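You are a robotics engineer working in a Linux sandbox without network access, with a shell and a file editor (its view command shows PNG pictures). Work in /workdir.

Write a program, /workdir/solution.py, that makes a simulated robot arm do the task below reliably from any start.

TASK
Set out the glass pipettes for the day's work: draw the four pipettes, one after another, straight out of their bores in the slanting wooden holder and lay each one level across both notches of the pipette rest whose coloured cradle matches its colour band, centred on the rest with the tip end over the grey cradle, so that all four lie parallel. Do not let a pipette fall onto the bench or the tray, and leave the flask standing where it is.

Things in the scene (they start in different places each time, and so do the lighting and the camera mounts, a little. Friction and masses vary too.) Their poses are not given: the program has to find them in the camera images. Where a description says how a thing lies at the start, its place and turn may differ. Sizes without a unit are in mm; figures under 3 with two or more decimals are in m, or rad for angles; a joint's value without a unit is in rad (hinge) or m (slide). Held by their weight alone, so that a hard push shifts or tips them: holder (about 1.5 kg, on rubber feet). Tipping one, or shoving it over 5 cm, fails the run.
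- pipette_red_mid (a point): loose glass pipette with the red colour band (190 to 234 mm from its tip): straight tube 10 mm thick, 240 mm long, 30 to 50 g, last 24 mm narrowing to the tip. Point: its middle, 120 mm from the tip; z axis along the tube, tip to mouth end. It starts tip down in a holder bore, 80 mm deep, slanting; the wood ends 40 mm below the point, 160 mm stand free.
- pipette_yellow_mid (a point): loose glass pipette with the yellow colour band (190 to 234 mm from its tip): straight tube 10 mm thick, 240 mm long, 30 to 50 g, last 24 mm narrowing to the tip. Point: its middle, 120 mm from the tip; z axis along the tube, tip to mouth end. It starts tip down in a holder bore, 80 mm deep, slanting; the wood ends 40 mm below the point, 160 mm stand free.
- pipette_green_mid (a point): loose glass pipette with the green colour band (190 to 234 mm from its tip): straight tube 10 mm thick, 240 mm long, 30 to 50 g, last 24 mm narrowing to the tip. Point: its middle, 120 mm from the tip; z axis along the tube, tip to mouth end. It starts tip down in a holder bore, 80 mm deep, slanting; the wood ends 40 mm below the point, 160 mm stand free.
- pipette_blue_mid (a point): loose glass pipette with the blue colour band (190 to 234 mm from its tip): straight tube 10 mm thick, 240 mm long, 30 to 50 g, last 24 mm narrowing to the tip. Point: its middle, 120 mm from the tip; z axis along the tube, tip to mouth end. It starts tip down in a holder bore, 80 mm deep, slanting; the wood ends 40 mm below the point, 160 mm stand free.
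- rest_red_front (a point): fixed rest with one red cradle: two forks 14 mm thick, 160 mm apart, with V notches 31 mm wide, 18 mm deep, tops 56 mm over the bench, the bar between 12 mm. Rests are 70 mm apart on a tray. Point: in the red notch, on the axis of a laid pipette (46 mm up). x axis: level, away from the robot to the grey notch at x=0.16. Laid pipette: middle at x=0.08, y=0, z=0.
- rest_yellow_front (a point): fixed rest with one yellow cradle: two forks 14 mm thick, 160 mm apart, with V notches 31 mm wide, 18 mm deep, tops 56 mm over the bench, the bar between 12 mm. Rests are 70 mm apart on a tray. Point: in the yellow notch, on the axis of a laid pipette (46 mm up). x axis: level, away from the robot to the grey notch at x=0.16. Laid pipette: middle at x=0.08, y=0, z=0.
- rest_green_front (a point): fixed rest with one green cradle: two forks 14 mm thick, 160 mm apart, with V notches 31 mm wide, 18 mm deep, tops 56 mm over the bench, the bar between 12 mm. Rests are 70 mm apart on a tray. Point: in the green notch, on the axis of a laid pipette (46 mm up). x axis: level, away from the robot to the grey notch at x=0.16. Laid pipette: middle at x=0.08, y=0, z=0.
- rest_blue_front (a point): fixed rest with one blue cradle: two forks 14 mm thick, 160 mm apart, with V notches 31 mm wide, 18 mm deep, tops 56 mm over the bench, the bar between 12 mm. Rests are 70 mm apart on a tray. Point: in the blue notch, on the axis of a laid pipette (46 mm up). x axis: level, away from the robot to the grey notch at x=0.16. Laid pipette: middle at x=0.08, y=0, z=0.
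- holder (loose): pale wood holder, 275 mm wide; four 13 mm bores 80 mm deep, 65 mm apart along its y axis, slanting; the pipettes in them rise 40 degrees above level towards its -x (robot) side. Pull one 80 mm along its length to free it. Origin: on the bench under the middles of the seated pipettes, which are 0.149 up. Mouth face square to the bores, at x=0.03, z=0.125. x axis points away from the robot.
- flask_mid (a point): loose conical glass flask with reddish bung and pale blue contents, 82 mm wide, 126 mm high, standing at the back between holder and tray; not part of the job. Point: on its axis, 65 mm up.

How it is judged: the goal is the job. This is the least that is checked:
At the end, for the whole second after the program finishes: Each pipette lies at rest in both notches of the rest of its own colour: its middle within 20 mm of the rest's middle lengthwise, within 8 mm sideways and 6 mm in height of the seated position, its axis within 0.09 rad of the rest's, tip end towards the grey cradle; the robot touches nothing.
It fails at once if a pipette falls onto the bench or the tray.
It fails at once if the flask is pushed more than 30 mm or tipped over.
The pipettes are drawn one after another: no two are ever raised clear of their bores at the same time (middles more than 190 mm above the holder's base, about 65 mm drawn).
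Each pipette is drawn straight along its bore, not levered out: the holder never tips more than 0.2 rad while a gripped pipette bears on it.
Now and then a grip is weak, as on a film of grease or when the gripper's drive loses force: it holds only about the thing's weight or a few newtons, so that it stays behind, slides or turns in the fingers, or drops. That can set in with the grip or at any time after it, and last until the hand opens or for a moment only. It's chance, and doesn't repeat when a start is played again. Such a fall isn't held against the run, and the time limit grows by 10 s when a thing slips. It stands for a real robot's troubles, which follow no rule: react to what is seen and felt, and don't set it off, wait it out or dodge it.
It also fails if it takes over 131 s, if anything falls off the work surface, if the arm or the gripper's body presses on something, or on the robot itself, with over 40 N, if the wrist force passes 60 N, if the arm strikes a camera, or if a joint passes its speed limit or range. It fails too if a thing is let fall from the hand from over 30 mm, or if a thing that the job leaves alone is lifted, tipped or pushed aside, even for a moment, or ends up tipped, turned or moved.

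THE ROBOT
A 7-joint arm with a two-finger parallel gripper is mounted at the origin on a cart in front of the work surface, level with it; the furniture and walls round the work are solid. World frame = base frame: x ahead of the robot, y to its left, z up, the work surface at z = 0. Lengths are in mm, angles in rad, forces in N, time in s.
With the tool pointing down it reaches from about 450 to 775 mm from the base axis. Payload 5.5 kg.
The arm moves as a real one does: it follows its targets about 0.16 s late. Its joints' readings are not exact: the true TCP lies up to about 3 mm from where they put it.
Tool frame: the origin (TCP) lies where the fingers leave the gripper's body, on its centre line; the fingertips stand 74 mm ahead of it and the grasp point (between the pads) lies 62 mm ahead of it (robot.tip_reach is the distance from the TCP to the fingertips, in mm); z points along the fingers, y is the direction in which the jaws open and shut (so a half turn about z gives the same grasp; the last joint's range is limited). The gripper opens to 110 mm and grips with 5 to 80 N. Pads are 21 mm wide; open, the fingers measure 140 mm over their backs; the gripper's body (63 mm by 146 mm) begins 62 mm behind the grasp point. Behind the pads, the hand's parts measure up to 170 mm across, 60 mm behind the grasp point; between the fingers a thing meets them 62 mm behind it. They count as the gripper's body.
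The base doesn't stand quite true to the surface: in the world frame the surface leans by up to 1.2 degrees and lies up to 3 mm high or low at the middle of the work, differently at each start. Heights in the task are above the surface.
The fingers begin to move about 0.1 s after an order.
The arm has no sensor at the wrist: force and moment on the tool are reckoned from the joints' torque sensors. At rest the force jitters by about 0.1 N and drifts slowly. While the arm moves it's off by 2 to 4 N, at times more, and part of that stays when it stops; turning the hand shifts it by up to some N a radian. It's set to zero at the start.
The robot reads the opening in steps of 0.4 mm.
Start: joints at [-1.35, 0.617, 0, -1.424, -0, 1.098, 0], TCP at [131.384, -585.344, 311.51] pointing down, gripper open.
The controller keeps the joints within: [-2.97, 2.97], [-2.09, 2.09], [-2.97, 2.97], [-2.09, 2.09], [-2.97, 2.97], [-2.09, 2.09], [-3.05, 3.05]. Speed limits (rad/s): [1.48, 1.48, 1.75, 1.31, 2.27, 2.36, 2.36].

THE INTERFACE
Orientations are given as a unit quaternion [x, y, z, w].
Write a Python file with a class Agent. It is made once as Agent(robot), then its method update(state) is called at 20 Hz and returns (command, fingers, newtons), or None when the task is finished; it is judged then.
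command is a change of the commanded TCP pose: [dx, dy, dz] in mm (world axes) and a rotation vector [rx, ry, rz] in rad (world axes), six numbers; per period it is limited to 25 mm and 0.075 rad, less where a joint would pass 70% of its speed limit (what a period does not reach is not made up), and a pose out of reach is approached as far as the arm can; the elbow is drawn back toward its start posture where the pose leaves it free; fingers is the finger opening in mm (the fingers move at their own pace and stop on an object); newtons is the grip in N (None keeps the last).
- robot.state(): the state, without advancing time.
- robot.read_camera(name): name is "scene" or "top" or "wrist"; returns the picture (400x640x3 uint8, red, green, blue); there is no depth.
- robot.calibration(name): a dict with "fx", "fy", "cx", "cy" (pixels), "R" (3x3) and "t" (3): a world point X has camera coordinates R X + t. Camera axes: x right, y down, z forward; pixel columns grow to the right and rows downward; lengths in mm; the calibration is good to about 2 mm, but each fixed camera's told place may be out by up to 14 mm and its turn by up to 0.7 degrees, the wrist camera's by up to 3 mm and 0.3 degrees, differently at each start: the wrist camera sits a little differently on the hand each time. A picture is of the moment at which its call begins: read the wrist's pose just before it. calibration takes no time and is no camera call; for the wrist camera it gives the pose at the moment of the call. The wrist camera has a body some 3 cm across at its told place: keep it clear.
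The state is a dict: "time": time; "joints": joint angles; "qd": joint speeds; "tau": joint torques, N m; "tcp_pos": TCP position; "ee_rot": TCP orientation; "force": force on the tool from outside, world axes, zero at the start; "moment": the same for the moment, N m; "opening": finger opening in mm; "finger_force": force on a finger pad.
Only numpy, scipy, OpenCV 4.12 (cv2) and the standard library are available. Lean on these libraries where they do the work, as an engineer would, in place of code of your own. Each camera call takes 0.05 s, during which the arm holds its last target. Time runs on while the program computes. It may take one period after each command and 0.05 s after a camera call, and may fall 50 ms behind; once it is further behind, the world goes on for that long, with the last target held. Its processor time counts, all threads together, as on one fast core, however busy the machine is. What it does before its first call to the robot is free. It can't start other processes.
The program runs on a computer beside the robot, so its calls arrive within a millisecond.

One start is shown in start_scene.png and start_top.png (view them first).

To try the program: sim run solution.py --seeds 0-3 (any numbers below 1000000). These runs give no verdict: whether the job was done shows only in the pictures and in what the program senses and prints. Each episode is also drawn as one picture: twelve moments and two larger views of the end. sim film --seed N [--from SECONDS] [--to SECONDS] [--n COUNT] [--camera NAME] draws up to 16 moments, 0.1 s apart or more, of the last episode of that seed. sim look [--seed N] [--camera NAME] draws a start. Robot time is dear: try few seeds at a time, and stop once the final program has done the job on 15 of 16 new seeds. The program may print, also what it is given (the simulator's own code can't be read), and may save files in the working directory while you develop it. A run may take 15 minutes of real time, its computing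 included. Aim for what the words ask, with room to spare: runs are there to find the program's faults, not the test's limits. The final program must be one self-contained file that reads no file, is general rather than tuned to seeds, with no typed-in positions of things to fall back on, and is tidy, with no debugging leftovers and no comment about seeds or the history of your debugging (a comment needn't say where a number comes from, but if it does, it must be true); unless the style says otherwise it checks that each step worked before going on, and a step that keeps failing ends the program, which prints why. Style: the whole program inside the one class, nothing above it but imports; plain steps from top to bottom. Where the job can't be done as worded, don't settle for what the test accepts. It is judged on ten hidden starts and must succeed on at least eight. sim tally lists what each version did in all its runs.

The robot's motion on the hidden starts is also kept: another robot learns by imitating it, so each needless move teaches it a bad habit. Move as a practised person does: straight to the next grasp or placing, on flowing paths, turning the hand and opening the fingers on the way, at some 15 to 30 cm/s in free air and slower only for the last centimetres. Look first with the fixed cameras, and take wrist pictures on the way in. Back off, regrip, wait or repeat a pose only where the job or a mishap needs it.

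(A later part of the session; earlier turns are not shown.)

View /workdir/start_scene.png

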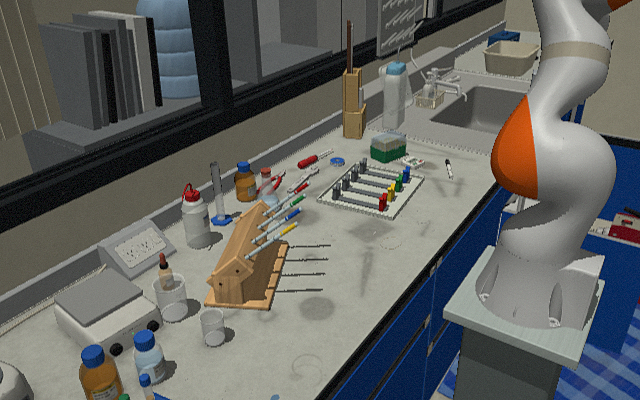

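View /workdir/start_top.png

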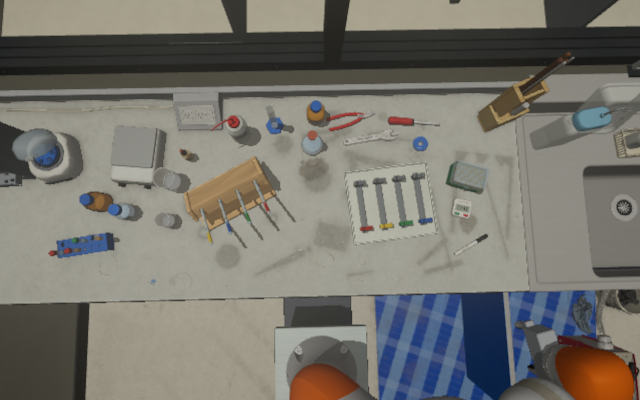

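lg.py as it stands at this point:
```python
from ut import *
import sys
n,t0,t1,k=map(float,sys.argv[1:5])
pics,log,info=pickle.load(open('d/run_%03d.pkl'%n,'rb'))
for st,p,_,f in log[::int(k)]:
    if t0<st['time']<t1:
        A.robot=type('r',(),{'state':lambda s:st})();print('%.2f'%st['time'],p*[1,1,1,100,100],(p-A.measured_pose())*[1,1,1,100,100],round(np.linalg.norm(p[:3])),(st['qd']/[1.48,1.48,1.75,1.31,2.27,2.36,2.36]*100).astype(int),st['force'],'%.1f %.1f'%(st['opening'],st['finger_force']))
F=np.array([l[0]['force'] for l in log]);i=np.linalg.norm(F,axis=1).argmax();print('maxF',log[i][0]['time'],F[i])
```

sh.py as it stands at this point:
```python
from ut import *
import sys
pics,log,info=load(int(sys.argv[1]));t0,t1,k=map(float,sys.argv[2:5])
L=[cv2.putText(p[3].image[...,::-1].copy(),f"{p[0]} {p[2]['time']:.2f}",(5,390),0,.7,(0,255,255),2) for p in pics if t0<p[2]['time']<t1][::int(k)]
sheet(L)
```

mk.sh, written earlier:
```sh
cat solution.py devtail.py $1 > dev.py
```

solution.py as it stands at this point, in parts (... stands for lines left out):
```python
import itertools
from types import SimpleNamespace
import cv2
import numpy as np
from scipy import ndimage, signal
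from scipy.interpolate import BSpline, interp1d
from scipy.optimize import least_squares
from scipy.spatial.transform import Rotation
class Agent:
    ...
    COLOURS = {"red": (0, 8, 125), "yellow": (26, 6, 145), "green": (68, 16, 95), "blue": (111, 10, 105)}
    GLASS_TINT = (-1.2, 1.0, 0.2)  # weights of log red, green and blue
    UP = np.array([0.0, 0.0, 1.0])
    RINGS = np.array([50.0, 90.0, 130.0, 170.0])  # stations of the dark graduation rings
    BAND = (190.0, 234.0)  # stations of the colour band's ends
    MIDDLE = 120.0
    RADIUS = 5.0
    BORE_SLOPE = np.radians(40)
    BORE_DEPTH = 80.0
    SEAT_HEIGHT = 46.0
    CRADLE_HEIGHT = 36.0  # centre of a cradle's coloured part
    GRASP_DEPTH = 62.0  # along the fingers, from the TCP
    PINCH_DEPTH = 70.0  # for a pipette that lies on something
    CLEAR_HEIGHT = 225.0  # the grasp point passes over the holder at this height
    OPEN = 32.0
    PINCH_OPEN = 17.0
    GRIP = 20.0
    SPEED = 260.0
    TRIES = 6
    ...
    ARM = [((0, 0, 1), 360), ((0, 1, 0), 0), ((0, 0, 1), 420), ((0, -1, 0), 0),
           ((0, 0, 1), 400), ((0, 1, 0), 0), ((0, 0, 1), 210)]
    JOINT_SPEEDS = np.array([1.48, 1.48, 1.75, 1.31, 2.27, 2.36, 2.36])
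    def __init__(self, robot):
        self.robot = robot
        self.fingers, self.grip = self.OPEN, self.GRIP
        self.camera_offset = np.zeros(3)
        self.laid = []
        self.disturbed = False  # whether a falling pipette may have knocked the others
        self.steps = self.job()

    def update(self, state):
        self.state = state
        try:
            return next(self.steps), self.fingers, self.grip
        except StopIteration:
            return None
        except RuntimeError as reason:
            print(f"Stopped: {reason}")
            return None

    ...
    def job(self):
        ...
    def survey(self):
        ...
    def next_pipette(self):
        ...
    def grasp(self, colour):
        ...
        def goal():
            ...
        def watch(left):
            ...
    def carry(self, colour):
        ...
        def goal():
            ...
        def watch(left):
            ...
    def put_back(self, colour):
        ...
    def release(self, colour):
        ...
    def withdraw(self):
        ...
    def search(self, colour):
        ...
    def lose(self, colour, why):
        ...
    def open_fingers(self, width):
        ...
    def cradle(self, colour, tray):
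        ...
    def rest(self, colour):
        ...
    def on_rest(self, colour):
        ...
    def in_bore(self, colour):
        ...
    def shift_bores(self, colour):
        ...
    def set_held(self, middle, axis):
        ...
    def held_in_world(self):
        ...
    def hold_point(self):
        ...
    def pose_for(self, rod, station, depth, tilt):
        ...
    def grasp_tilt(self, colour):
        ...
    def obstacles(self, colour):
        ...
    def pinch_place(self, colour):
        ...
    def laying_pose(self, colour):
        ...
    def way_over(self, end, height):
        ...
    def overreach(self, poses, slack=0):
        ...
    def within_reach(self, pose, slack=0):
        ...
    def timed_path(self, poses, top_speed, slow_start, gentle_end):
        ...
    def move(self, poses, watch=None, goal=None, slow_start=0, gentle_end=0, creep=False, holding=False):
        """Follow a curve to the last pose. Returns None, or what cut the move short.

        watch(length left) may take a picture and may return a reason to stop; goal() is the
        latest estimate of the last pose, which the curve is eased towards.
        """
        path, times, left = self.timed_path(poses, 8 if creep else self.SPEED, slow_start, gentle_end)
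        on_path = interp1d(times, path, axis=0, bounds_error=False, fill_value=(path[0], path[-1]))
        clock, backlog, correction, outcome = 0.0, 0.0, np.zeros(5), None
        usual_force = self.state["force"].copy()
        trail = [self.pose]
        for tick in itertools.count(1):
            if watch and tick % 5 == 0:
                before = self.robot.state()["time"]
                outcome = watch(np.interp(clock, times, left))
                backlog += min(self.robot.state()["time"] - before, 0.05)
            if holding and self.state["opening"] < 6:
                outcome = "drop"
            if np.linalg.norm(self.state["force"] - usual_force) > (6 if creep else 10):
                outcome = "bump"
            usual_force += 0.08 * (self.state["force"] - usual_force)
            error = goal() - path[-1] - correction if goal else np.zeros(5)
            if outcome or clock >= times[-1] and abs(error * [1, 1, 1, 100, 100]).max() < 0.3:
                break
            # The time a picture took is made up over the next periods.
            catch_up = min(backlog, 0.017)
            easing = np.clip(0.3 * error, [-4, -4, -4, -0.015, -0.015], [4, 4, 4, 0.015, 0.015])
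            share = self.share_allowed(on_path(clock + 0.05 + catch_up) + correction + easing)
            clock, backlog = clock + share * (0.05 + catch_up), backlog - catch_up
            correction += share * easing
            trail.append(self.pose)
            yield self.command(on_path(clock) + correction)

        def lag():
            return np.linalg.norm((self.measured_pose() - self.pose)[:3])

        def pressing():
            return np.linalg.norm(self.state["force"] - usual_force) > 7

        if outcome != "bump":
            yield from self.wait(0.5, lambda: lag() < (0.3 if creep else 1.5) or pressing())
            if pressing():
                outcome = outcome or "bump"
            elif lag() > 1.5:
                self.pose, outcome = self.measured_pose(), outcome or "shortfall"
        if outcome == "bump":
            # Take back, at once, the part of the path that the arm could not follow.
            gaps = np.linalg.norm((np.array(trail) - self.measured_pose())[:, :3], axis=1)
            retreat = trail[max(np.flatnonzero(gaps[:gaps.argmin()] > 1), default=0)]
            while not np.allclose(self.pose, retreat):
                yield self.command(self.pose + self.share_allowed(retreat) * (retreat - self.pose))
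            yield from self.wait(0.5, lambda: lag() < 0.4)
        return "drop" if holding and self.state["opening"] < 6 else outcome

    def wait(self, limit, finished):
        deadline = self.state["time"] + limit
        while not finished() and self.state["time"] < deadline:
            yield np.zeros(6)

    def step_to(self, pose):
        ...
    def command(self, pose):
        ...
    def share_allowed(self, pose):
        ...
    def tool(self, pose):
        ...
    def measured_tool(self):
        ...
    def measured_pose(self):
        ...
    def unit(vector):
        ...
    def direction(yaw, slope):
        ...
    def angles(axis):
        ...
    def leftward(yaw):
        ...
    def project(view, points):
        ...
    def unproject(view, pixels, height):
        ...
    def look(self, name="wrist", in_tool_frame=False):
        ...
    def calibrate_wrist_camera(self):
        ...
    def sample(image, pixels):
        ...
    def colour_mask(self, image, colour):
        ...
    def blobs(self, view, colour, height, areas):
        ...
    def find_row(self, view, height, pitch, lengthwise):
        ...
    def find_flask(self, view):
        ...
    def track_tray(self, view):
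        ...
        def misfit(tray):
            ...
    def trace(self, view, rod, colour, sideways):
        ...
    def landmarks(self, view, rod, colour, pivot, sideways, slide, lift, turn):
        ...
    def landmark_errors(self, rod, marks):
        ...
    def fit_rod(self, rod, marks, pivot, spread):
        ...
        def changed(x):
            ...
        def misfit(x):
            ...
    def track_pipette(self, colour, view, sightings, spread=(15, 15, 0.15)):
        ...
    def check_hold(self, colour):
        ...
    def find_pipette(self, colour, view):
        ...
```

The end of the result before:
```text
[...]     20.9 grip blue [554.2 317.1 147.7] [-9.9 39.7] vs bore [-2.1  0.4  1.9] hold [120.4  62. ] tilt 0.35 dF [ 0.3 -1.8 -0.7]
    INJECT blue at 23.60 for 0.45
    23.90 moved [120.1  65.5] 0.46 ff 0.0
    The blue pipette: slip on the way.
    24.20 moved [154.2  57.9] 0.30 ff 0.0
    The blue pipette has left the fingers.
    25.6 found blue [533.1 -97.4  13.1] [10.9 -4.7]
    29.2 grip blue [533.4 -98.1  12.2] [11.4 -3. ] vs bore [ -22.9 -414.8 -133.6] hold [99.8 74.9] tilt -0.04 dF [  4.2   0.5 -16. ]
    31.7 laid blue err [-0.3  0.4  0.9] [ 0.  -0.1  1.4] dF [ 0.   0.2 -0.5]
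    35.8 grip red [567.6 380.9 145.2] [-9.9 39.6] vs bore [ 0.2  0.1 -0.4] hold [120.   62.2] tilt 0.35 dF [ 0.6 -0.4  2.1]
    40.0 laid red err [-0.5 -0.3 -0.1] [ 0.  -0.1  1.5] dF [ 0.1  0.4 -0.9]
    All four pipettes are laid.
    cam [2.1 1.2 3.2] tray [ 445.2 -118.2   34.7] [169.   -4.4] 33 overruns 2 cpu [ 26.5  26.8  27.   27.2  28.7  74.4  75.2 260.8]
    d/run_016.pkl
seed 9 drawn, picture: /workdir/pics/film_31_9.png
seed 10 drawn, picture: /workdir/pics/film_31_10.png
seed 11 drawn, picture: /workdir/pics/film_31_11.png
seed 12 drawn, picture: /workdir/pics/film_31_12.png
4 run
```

```bash
cd /workdir; python3 - <<'E'
s=open('solution.py').read()
def rep(a,b):
    global s
    assert s.count(a)==1,(s.count(a),a)
    s=s.replace(a,b)
rep('''        usual_force = self.state["force"].copy()
        trail''','''        least_push = self.push()  # a push that is easing off is no new contact
        trail''')
rep('''            if np.linalg.norm(self.state["force"] - usual_force) > (6 if creep else 10):
                outcome = "bump"
            usual_force += 0.08 * (self.state["force"] - usual_force)
''','''            least_push = min(least_push, self.push())
            if self.push() > least_push + (6 if creep else 10):
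                outcome = "bump"
''')
rep('''            return np.linalg.norm(self.state["force"] - usual_force) > 7''','''            return self.push() > least_push + 6''')
rep('''    def wait(self''','''    def push(self):
        """The force of contact: the reading less its slowly wandering error."""
        return np.linalg.norm(self.state["force"] - self.idle_force)

    def wait(self''')
rep('''        self.state = state
        try''','''        self.state = state
        self.idle_force += np.clip(0.08 * (state["force"] - self.idle_force), -0.3, 0.3)
        try''')
rep('''        self.laid = []
''','''        self.idle_force = np.zeros(3)
        self.laid = []
''')
open('solution.py','w').write(s)
E
python3 lg.py 15 33.8 35.3 1; sh mk.sh "inj.py par.py"; sim run dev.py --seeds 10,13,14 | grep -v "vs bore.*62.*tilt\|drawn"; echo "SALT=1;WHEN=(0.6,2.8);DUR=(.05,.12);GAP=10.6" > par2.py;  sh mk.sh "inj.py par2.py"; sim run dev.py --seeds 15,16| grep -v "vs bore.*62.*tilt\|drawn"
```

```text
33.84 [598.5  40.6  30.5 -70.1  -5.1] [ 0.  -0.  -1.5  0.  -0. ] 601 [0 0 0 0 0 0 0] [ 0.7 -2.8  0.6] 17.0 0.0
33.89 [598.5  40.6  30.1 -70.1  -5.1] [ 0.  -0.  -1.6  0.   0. ] 601 [0 0 0 0 0 0 0] [ 0.8 -2.8  1. ] 17.0 0.0
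33.94 [598.5  40.6  29.7 -70.1  -5.1] [ 0.  -0.  -1.6  0.   0. ] 601 [0 0 0 0 0 0 0] [ 1.1 -2.8  0.8] 17.0 0.0
33.99 [598.5  40.6  29.3 -70.1  -5.1] [ 0.  -0.  -1.6  0.   0. ] 601 [0 0 0 0 0 0 0] [ 1.  -2.9  1.1] 17.0 0.0
34.04 [598.5  40.6  28.9 -70.   -5.1] [ 0.  -0.  -1.6  0.   0. ] 601 [0 0 0 0 0 0 0] [ 0.4 -2.8  1.1] 17.0 0.0
34.09 [598.5  40.6  28.5 -70.   -5.1] [ 0.  -0.  -1.6  0.   0. ] 601 [0 0 0 0 0 0 0] [ 0.3 -2.8  1.6] 17.0 0.0
34.14 [598.5  40.6  28.1 -70.   -5.1] [ 0.  -0.  -1.5  0.   0. ] 601 [0 0 0 0 0 0 0] [ 0.4 -2.5  1.8] 17.0 0.0
34.19 [598.5  40.6  28.1 -70.   -5.1] [ 0.  -0.  -1.2  0.   0. ] 601 [0 1 0 0 0 0 0] [ 0.4 -2.5  2.1] 17.0 0.0
34.24 [598.5  40.6  28.1 -70.   -5.1] [ 0.  -0.  -0.8  0.  -0. ] 601 [0 0 0 0 0 0 0] [ 0.2 -3.3  1.9] 17.0 0.0
34.29 [598.5  40.6  28.1 -70.   -5.1] [ 0.  -0.  -0.4  0.  -0. ] 601 [0 0 0 0 0 0 0] [ 0.1 -3.8  1.9] 17.0 0.0
34.34 [598.5  40.6  28.1 -70.   -5.1] [ 0.   0.  -0.2  0.  -0. ] 601 [0 0 0 0 0 0 0] [ 0.6 -3.3  2.1] 17.0 0.0
34.39 [598.5  40.6  28.1 -70.   -5.1] [ 0.   0.  -0.1  0.  -0. ] 601 [0 0 0 0 0 0 0] [ 0.3 -3.6  2. ] 17.0 0.0
34.44 [598.5  40.6  28.1 -70.   -5.1] [-0.  -0.  -0.1  0.   0. ] 601 [0 0 0 0 0 0 0] [ 0.4 -3.8  2.2] 17.0 0.1
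34.49 [598.5  40.6  30.5 -70.   -5.1] [ 0.1  0.1  2.3 -0.  -0. ] 601 [0 0 0 1 0 1 0] [-1.5 -3.1 22.4] 9.7 23.9
34.59 [598.5  40.6  34.4 -70.   -5.1] [ 0.1  0.2  6.   0.  -0. ] 601 [0 0 0 0 0 0 0] [-5.2 -6.6 14.7] 9.7 22.3
34.64 [598.5  40.6  28.1 -70.   -5.1] [ 0.2  0.3 -0.6  0.  -0. ] 601 [ 0 -1  0  0  0  0  0] [-4.5 -7.6  7.9] 9.7 20.9
34.69 [598.5  40.6  28.1 -70.   -5.1] [ 0.2  0.3 -1.7  0.  -0. ] 601 [ 0 -3  0  0  0  1  0] [-0.6 -3.1 -0.3] 9.3 20.0
34.74 [598.5  40.6  28.1 -70.   -5.1] [-0.1  0.1 -2.5  0.   0. ] 601 [0 0 0 0 0 0 0] [ 0.9 -2.8  1.5] 9.3 20.0
34.79 [598.5  40.6  28.1 -70.   -5.1] [-0.1  0.  -1.9  0.   0. ] 601 [0 2 0 0 0 0 0] [ 0.2 -2.2  0.3] 9.3 20.0
34.84 [598.5  40.6  28.1 -70.   -5.1] [-0.  -0.  -1.1 -0.   0. ] 601 [0 1 0 0 0 0 0] [-0.1 -2.3  2.4] 9.3 21.4
34.89 [598.5  40.6  28.1 -70.   -5.1] [-0.1  0.  -0.7  0.   0. ] 601 [0 0 0 0 0 0 0] [-1.2 -2.4  9.4] 9.3 24.0
34.94 [598.5  40.6  28.1 -70.   -5.1] [-0.2  0.  -0.5  0.   0. ] 601 [0 0 0 0 0 0 0] [-1.8 -2.1 12.3] 9.3 25.1
34.99 [598.5  40.6  28.1 -70.   -5.1] [-0.2 -0.  -0.5  0.   0. ] 601 [0 0 0 0 0 0 0] [-2.5 -2.2 13.9] 9.3 25.7
35.04 [598.5  40.6  28.1 -70.   -5.1] [-0.2 -0.  -0.4  0.   0. ] 601 [0 0 0 0 0 0 0] [-2.6 -2.3 14.6] 9.3 26.0
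35.09 [598.5  40.6  28.1 -70.   -5.1] [-0.2 -0.  -0.4  0.   0. ] 601 [0 0 0 0 0 0 0] [-2.7 -2.3 14.9] 9.3 26.1
35.14 [598.5  40.6  28.1 -70.   -5.1] [-0.2 -0.  -0.4  0.   0. ] 601 [0 0 0 0 0 0 0] [-3.1 -2.4 14.9] 9.3 26.2
35.19 [598.5  40.6  30.2 -70.   -5.1] [-0.2 -0.   1.7  0.   0. ] 601 [0 0 0 0 0 0 0] [-3.1 -2.4 15.3] 9.3 26.3
35.29 [598.5  40.6  33.8 -70.   -5.1] [-0.2 -0.   5.3  0.   0. ] 601 [0 0 0 0 0 0 0] [-2.9 -2.4 14.9] 9.3 26.3
maxF 34.4917 [-1.5 -3.1 22.4]
seed 10: ran (59.79 s, 0.64 s of it while the program computed)
  peaks (forces smoothed over 0.04 s; joint_speed as a share of its limit): {'wrist_N': 24.17, 'joint_speed': 0.52}
  printed:
    INJECT yellow at 7.08 for 0.44
    7.35 moved [131.8  59.9] -0.74 ff 0.0
    The yellow pipette: slip on the way.
    The yellow pipette has left the fingers.
    8.8 found yellow [596.2  69.2   2.6] [ 5.1 -2. ]
    15.3 laid blue err [-0.3 -0.1 -0.2] [ 0.  -0.1  3.1] dF [ 0.5  0.2 -0.9]
    22.8 laid red err [-0.3 -0.2 -0.3] [ 0.  -0.2  2.9] dF [ 0.4 -0.3 -0.3]
    INJECT green at 28.46 for 0.42
    The green pipette has left the fingers.
    30.5 found green [568.1  64.2  21.3] [-42.1  -6.1]
    34.5 grip green [569.   65.5  17.8] [-41.  -5.] vs bore [  58.6 -312.2 -138.2] hold [85.  70.1] tilt -0.05 dF [-12.4 -13.7  20.3]
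    38.1 laid green err [-0.   0.7  0.7] [0.  0.4 0.2] dF [1.5 1.3 1.6]
    44.4 grip yellow [596.6  68.1   4.5] [5.9 0.5] vs bore [ 112.7 -116.4 -148.2] hold [59.9 72.5] tilt -0.02 dF [  4.2   0.7 -11.8]
    47.6 laid yellow err [-4.3  0.3 -0. ] [-0.  -0.   0.3] dF [ 0.2  0.  -1.3]
    The red pipette is no longer on its rest.
    50.4 found red [607.9 -11.   32.9] [-14.2  15.1]
    54.2 grip red [607.8 -10.9  31.8] [-14.6  13.8] vs bore [ 106.2 -324.2 -123. ] hold [120.  70.] tilt 0.13 dF [-0.1 -0.4  0.5]
    56.6 laid red err [-0.2 -0.4 -0.8] [-0.  -0.6  2.8] dF [ 0.1 -0.4 -0.3]
    All four pipettes are laid.
    cam [-0.8 -0.3  0. ] tray [ 537.1 -101.2   33.8] [-75.3  17. ] 29 overruns 4 cpu [ 57.   58.5  62.7  65.   84.2 169.9 219.2 227.6]
    d/run_019.pkl
seed 13: ran (48.81 s, 0.41 s of it while the program computed)
  peaks (forces smoothed over 0.04 s; joint_speed as a share of its limit): {'wrist_N': 19.31, 'joint_speed': 0.55}
  printed:
    5.5 grip blue [537.4 188.9 149.8] [-10.   39.9] vs bore [0. 0. 0.] hold [119.9  61.9] tilt 0.35 dF [ 1.1 -0.9  1.2]
    INJECT blue at 6.82 for 0.42
    7.00 moved [122.4  71.3] -0.38 ff 0.0
    The blue pipette: slip on the way.
    The blue pipette has left the fingers.
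    8.7 found blue [488.3  57.4   4.5] [-1.6 -1.6]
    13.7 grip blue [488.6  57.6   5.2] [-1.9  0.5] vs bore [ -48.8 -131.4 -144.6] hold [120.   71.8] tilt -0.01 dF [ 1.2  0.5 -3.6]
    INJECT blue at 15.78 for 0.43
    16.03 moved [131.1  80.1] 0.19 ff 0.0
    The blue pipette: slip on the way.
    16.23 moved [119.3  94.6] -0.02 ff 0.0
    The blue pipette has left the fingers.
    18.2 found blue [ 538.1 -154.    43.6] [11.  -1.2]
    The red pipette: slip on the way.
    21.84 moved [132.6  61.9] -0.35 ff 1.0
    27.1 laid red err [ 0.6 -0.2  0.7] [ 0.  -0.   1.4] dF [ 0.5 -0.7  4.1]
    36.1 laid green err [-0.6  0.1 -0.1] [ 0.  -0.1  1.5] dF [-0.3  1.  -0.4]
    45.8 laid yellow err [-0.6 -0.1 -0.1] [ 0.  -0.1  1.5] dF [-0.5 -0.1 -0.3]
    All four pipettes are laid.
    cam [1.1 3.  2.6] tray [ 479.6 -271.8   32. ] [192.   7.] 34 overruns 3 cpu [ 28.   28.1  28.2  32.3  61.7  67.4 175.3 194. ]
    d/run_020.pkl
seed 14: stopped at 26.57 s: the force at the wrist passed 60 N (26.57 s, 0.15 s of it while the program computed)
  peaks (forces smoothed over 0.04 s; joint_speed as a share of its limit): {'wrist_N': 94.64, 'joint_speed': 0.52}
  printed:
    9.0 laid green err [-0.3  0.  -0.1] [-0.1 -0.4  0. ] dF [ 0.5 -0.3 -0.2]
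    INJECT blue at 14.36 for 0.50
    The blue pipette has left the fingers.
    16.8 found blue [473.1  45.5   1.2] [ 0.2 -2.5]
    22.6 grip blue [473.1  43.8   2.1] [ 1.  -0.7] vs bore [  15.5 -197.8 -144. ] hold [110.   71.7] tilt -0.02 dF [ 1.2  0.4 -2.7]
    INJECT blue at 25.00 for 0.47
    The blue pipette lies badly and is taken again.
    25.6 laid blue err [ -2.8   3.3 -31.7] [ 0.1  0.2 -4.3] dF [ 0.3 -0.5 -0.7]
3 run
seed 15: ran (51.46 s, 0.46 s of it while the program computed)
  peaks (forces smoothed over 0.04 s; joint_speed as a share of its limit): {'wrist_N': 38.72, 'joint_speed': 0.54}
  printed:
    5.3 grip red [495.3 194.4 148.1] [-1.6 39.8] vs bore [0. 0. 0.] hold [120.1  61.9] tilt 0.45 dF [ 2.  -0.4  1.3]
    INJECT red at 6.58 for 0.08
    The red pipette has left the fingers.
    8.1 found red [449.8  50.5  -0.3] [2.5 0.4]
    13.2 grip red [451.5  49.8   0.4] [2.4 0.1] vs bore [ -43.7 -144.6 -147.7] hold [120.   72.3] tilt 0.00 dF [  5.6   1.3 -20.6]
    16.9 laid red err [ 0.2 -0.6 -0.4] [-0.   0.4 -0.1] dF [ 0.   0.2 -0.8]
    20.1 grip blue [498.  258.7 150.8] [-1.4 39.7] vs bore [ 0.9 -0.8  1.3] hold [120.1  61.9] tilt 0.35 dF [ 0.8  1.5 -0.9]
    24.5 laid blue err [-0.6 -0.1 -0.1] [ 0.  -0.1  1.5] dF [ 0.4  1.  -0.4]
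    INJECT green at 29.69 for 0.07
    The green pipette has left the fingers.
    Stopped: the green pipette is nowhere to be seen
    cam [ 1.6 -1.2  3.2] tray [ 411.8 -236.2   26.6] [113.   20.3] 30 overruns 4 cpu [ 41.4  61.7  70.1  83.9 100.4 113.1 175.2 213.8]
    d/run_022.pkl
seed 16: ran (37.48 s, 0.13 s of it while the program computed)
  peaks (forces smoothed over 0.04 s; joint_speed as a share of its limit): {'wrist_N': 34.27, 'joint_speed': 0.52}
  printed:
    4.8 grip yellow [483.9  74.2 150.7] [-5.1 39.9] vs bore [0. 0. 0.] hold [120.   61.9] tilt 0.35 dF [-0.8 -1.1  1.3]
    8.2 laid yellow err [-0.2 -0.1 -0.1] [ 0.1 -0.1  3. ] dF [ 0.4 -0.2 -0.7]
    INJECT green at 13.89 for 0.08
    15.6 laid green err [-0.2  0.2 -0.4] [ 0.   0.1 -1.4] dF [ 0.3  0.5 -0. ]
    INJECT blue at 21.63 for 0.06
    The blue pipette: slip on the way.
    19.65 moved [133.   63.1] -0.33 ff 1.0
    The blue pipette: slip on the way.
    21.20 moved [133.   63.7] -0.35 ff 1.5
    26.4 laid blue err [-0.3 -0.  -0.5] [ 0.   0.1 -1.4] dF [-0.1 -0.5 -0.4]
    30.1 grip red [499.4 268.5 149.3] [-5.1 40. ] vs bore [-1.9  0.1 -0.2] hold [120.   61.9] tilt 0.35 dF [-0.4 -0.5  0.6]
    34.8 laid red err [-0.2  0.2  0.5] [ 0.1 -0.1  2.8] dF [ 0.6  0.1 -0.5]
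    All four pipettes are laid.
    cam [-0.4  1.   2.9] tray [ 456.2 -244.6   38. ] [100.8  -6.2] 31 overruns 1 cpu [21.8 22.  22.8 25.3 25.4 25.9 27.8 57.6]
    d/run_021.pkl
2 run
```

```bash
cd /workdir; python3 lg.py 21 13.7 15.7 2;  python3 sh.py 22 29.5 60 1
```

View /workdir/d/sheet.png

```bash
cd /workdir; sim film --seed 14 --from 25.4 --to 26.6 --n 6 --camera wrist; sim film --seed 10 --from 42 --to 47 --n 12 --camera wrist
```

```text
13.75 [ 524.2 -214.9  198.4    7.5  -25.3] [ 12.7 -49.6 -19.1   2.2  -8.3] 600 [-34  12   8   3  11 -17 -29] [3.8 6.5 1.3] 9.7 11.5
13.85 [ 529.9 -236.3  187.     8.5  -28.9] [ 12.  -48.7 -22.2   2.   -8. ] 610 [-48  21  14   7  16 -21 -38] [3.8 5.7 2.1] 9.7 11.5
14.00 [ 536.5 -260.9  167.5    9.6  -33. ] [  9.9 -38.9 -26.2   1.7  -6.5] 620 [-34  17  12   7  10 -13 -26] [2.7 1.  0.5] 9.7 11.5
14.10 [ 539.4 -271.9  140.8   10.1  -34.9] [  7.9 -32.6 -42.6   1.3  -5.4] 620 [-42  28  19  11  12 -18 -32] [4.3 6.  5.2] 10.4 0.0
14.20 [ 539.4 -271.9  111.2   10.1  -34.9] [  2.9 -13.7 -53.4   0.5  -2.3] 614 [-35  36  17   7   9 -22 -26] [3.6 1.8 2.2] 9.3 20.0
14.35 [ 539.4 -271.9   87.    10.1  -34.9] [  0.5  -2.  -46.4   0.1  -0.4] 610 [-10  27   7   0   2 -17  -9] [3.5 2.9 3.5] 9.3 20.0
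14.45 [ 539.4 -271.9   74.5   10.1  -34.9] [ -0.1  -0.3 -36.5   0.   -0.1] 609 [ -6  30   6   0   0 -18  -6] [ 4.6  2.2 -0.3] 9.3 20.0
14.60 [ 539.4 -271.9   62.9   10.1  -34.9] [  0.1  -0.1 -20.8   0.   -0.1] 607 [-2 15  3  0  0 -8 -2] [3.7 3.8 0.6] 9.3 20.0
14.70 [ 539.4 -271.9   56.2   10.1  -34.9] [ -0.    0.  -17.3   0.   -0. ] 607 [-2 13  2  1  0 -7 -1] [3.8 4.4 2.3] 9.3 20.0
14.80 [ 539.4 -271.9   52.1   10.1  -34.9] [ -0.   0. -12.  -0.  -0.] 606 [-2 11  2  1 -1 -6  0] [4.8 2.4 1.7] 9.3 20.0
14.90 [ 539.4 -271.9   50.6   10.1  -34.9] [ 0.1 -0.  -6.7  0.  -0. ] 606 [-1  7  1  1 -1 -4  0] [5.  4.1 2.7] 9.3 20.0
15.00 [ 539.4 -271.9   56.2   10.1  -34.9] [-0.1 -0.2  2.8 -0.  -0. ] 607 [-1  3  1  1 -1 -1  0] [-6.1  9.8 32.9] 9.3 20.0
15.10 [ 539.4 -271.9   56.2   10.1  -34.9] [-0.3 -0.3  3.4 -0.   0. ] 607 [ 0 -2  0  0 -1  0  1] [5.  7.7 7.8] 9.3 20.0
15.20 [ 539.4 -271.9   56.2   10.1  -34.9] [-0.  -0.   1.5 -0.   0. ] 607 [ 0 -2  0  0 -1  1  1] [4.2 3.9 1.4] 9.3 20.0
15.30 [ 539.4 -271.9   56.2   10.1  -34.9] [-0.   0.   0.4 -0.   0. ] 607 [ 0  0  0  0 -1  0  1] [5.1 3.7 0.7] 9.3 20.0
15.40 [ 539.4 -271.9   56.2   10.1  -34.9] [0.  0.  0.1 0.  0. ] 607 [ 0  0  0  0 -1  0  1] [ 4.6  3.7 -0.2] 9.3 20.0
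15.50 [ 539.4 -271.9   56.2   10.1  -34.9] [0. 0. 0. 0. 0.] 607 [ 0  0  0  0 -1  0  0] [4.4 3.3 0.3] 18.5 0.0
15.65 [ 539.4 -271.8   62.3   10.1  -34.9] [-0.   0.1  6.1 -0.   0. ] 607 [0 0 0 0 0 0 0] [4.8 3.5 0.3] 31.3 0.0
maxF 15.05 [-6.3 11.1 39.1]
```

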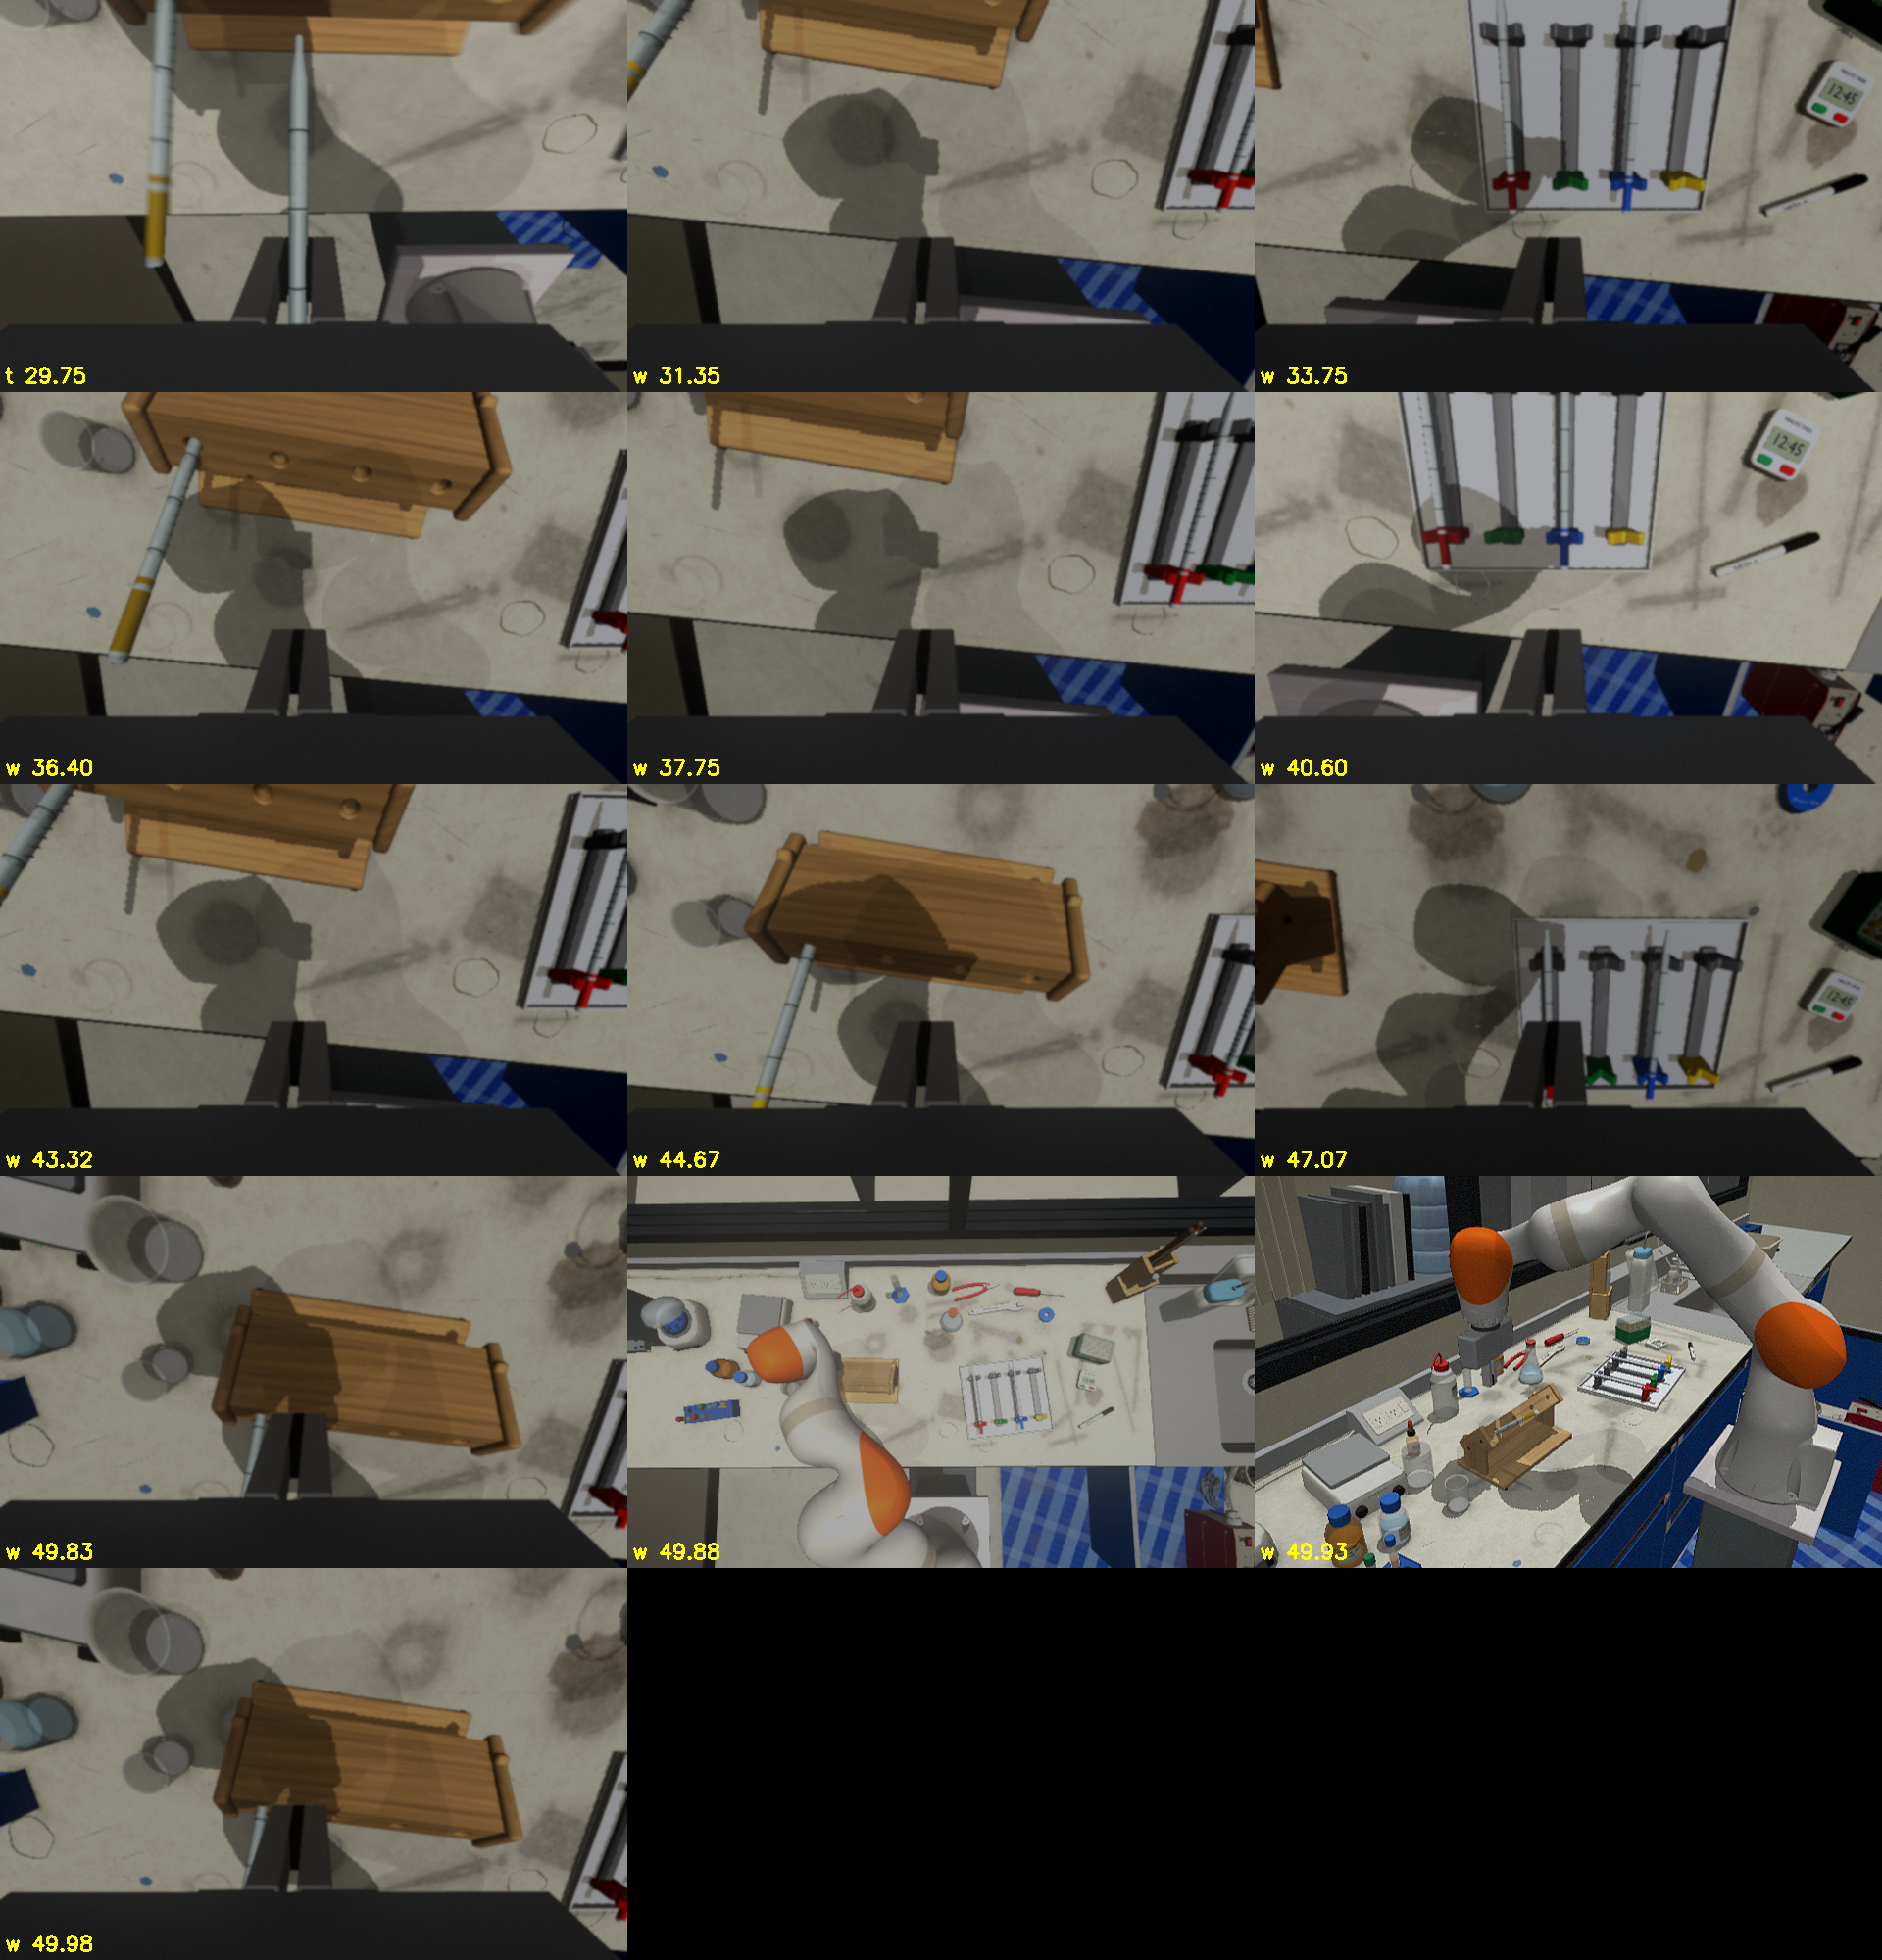

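```text
picture: /workdir/pics/part_0_14.png
picture: /workdir/pics/part_1_10.png
```

View /workdir/pics/part_0_14.png

View /workdir/pics/part_1_10.png

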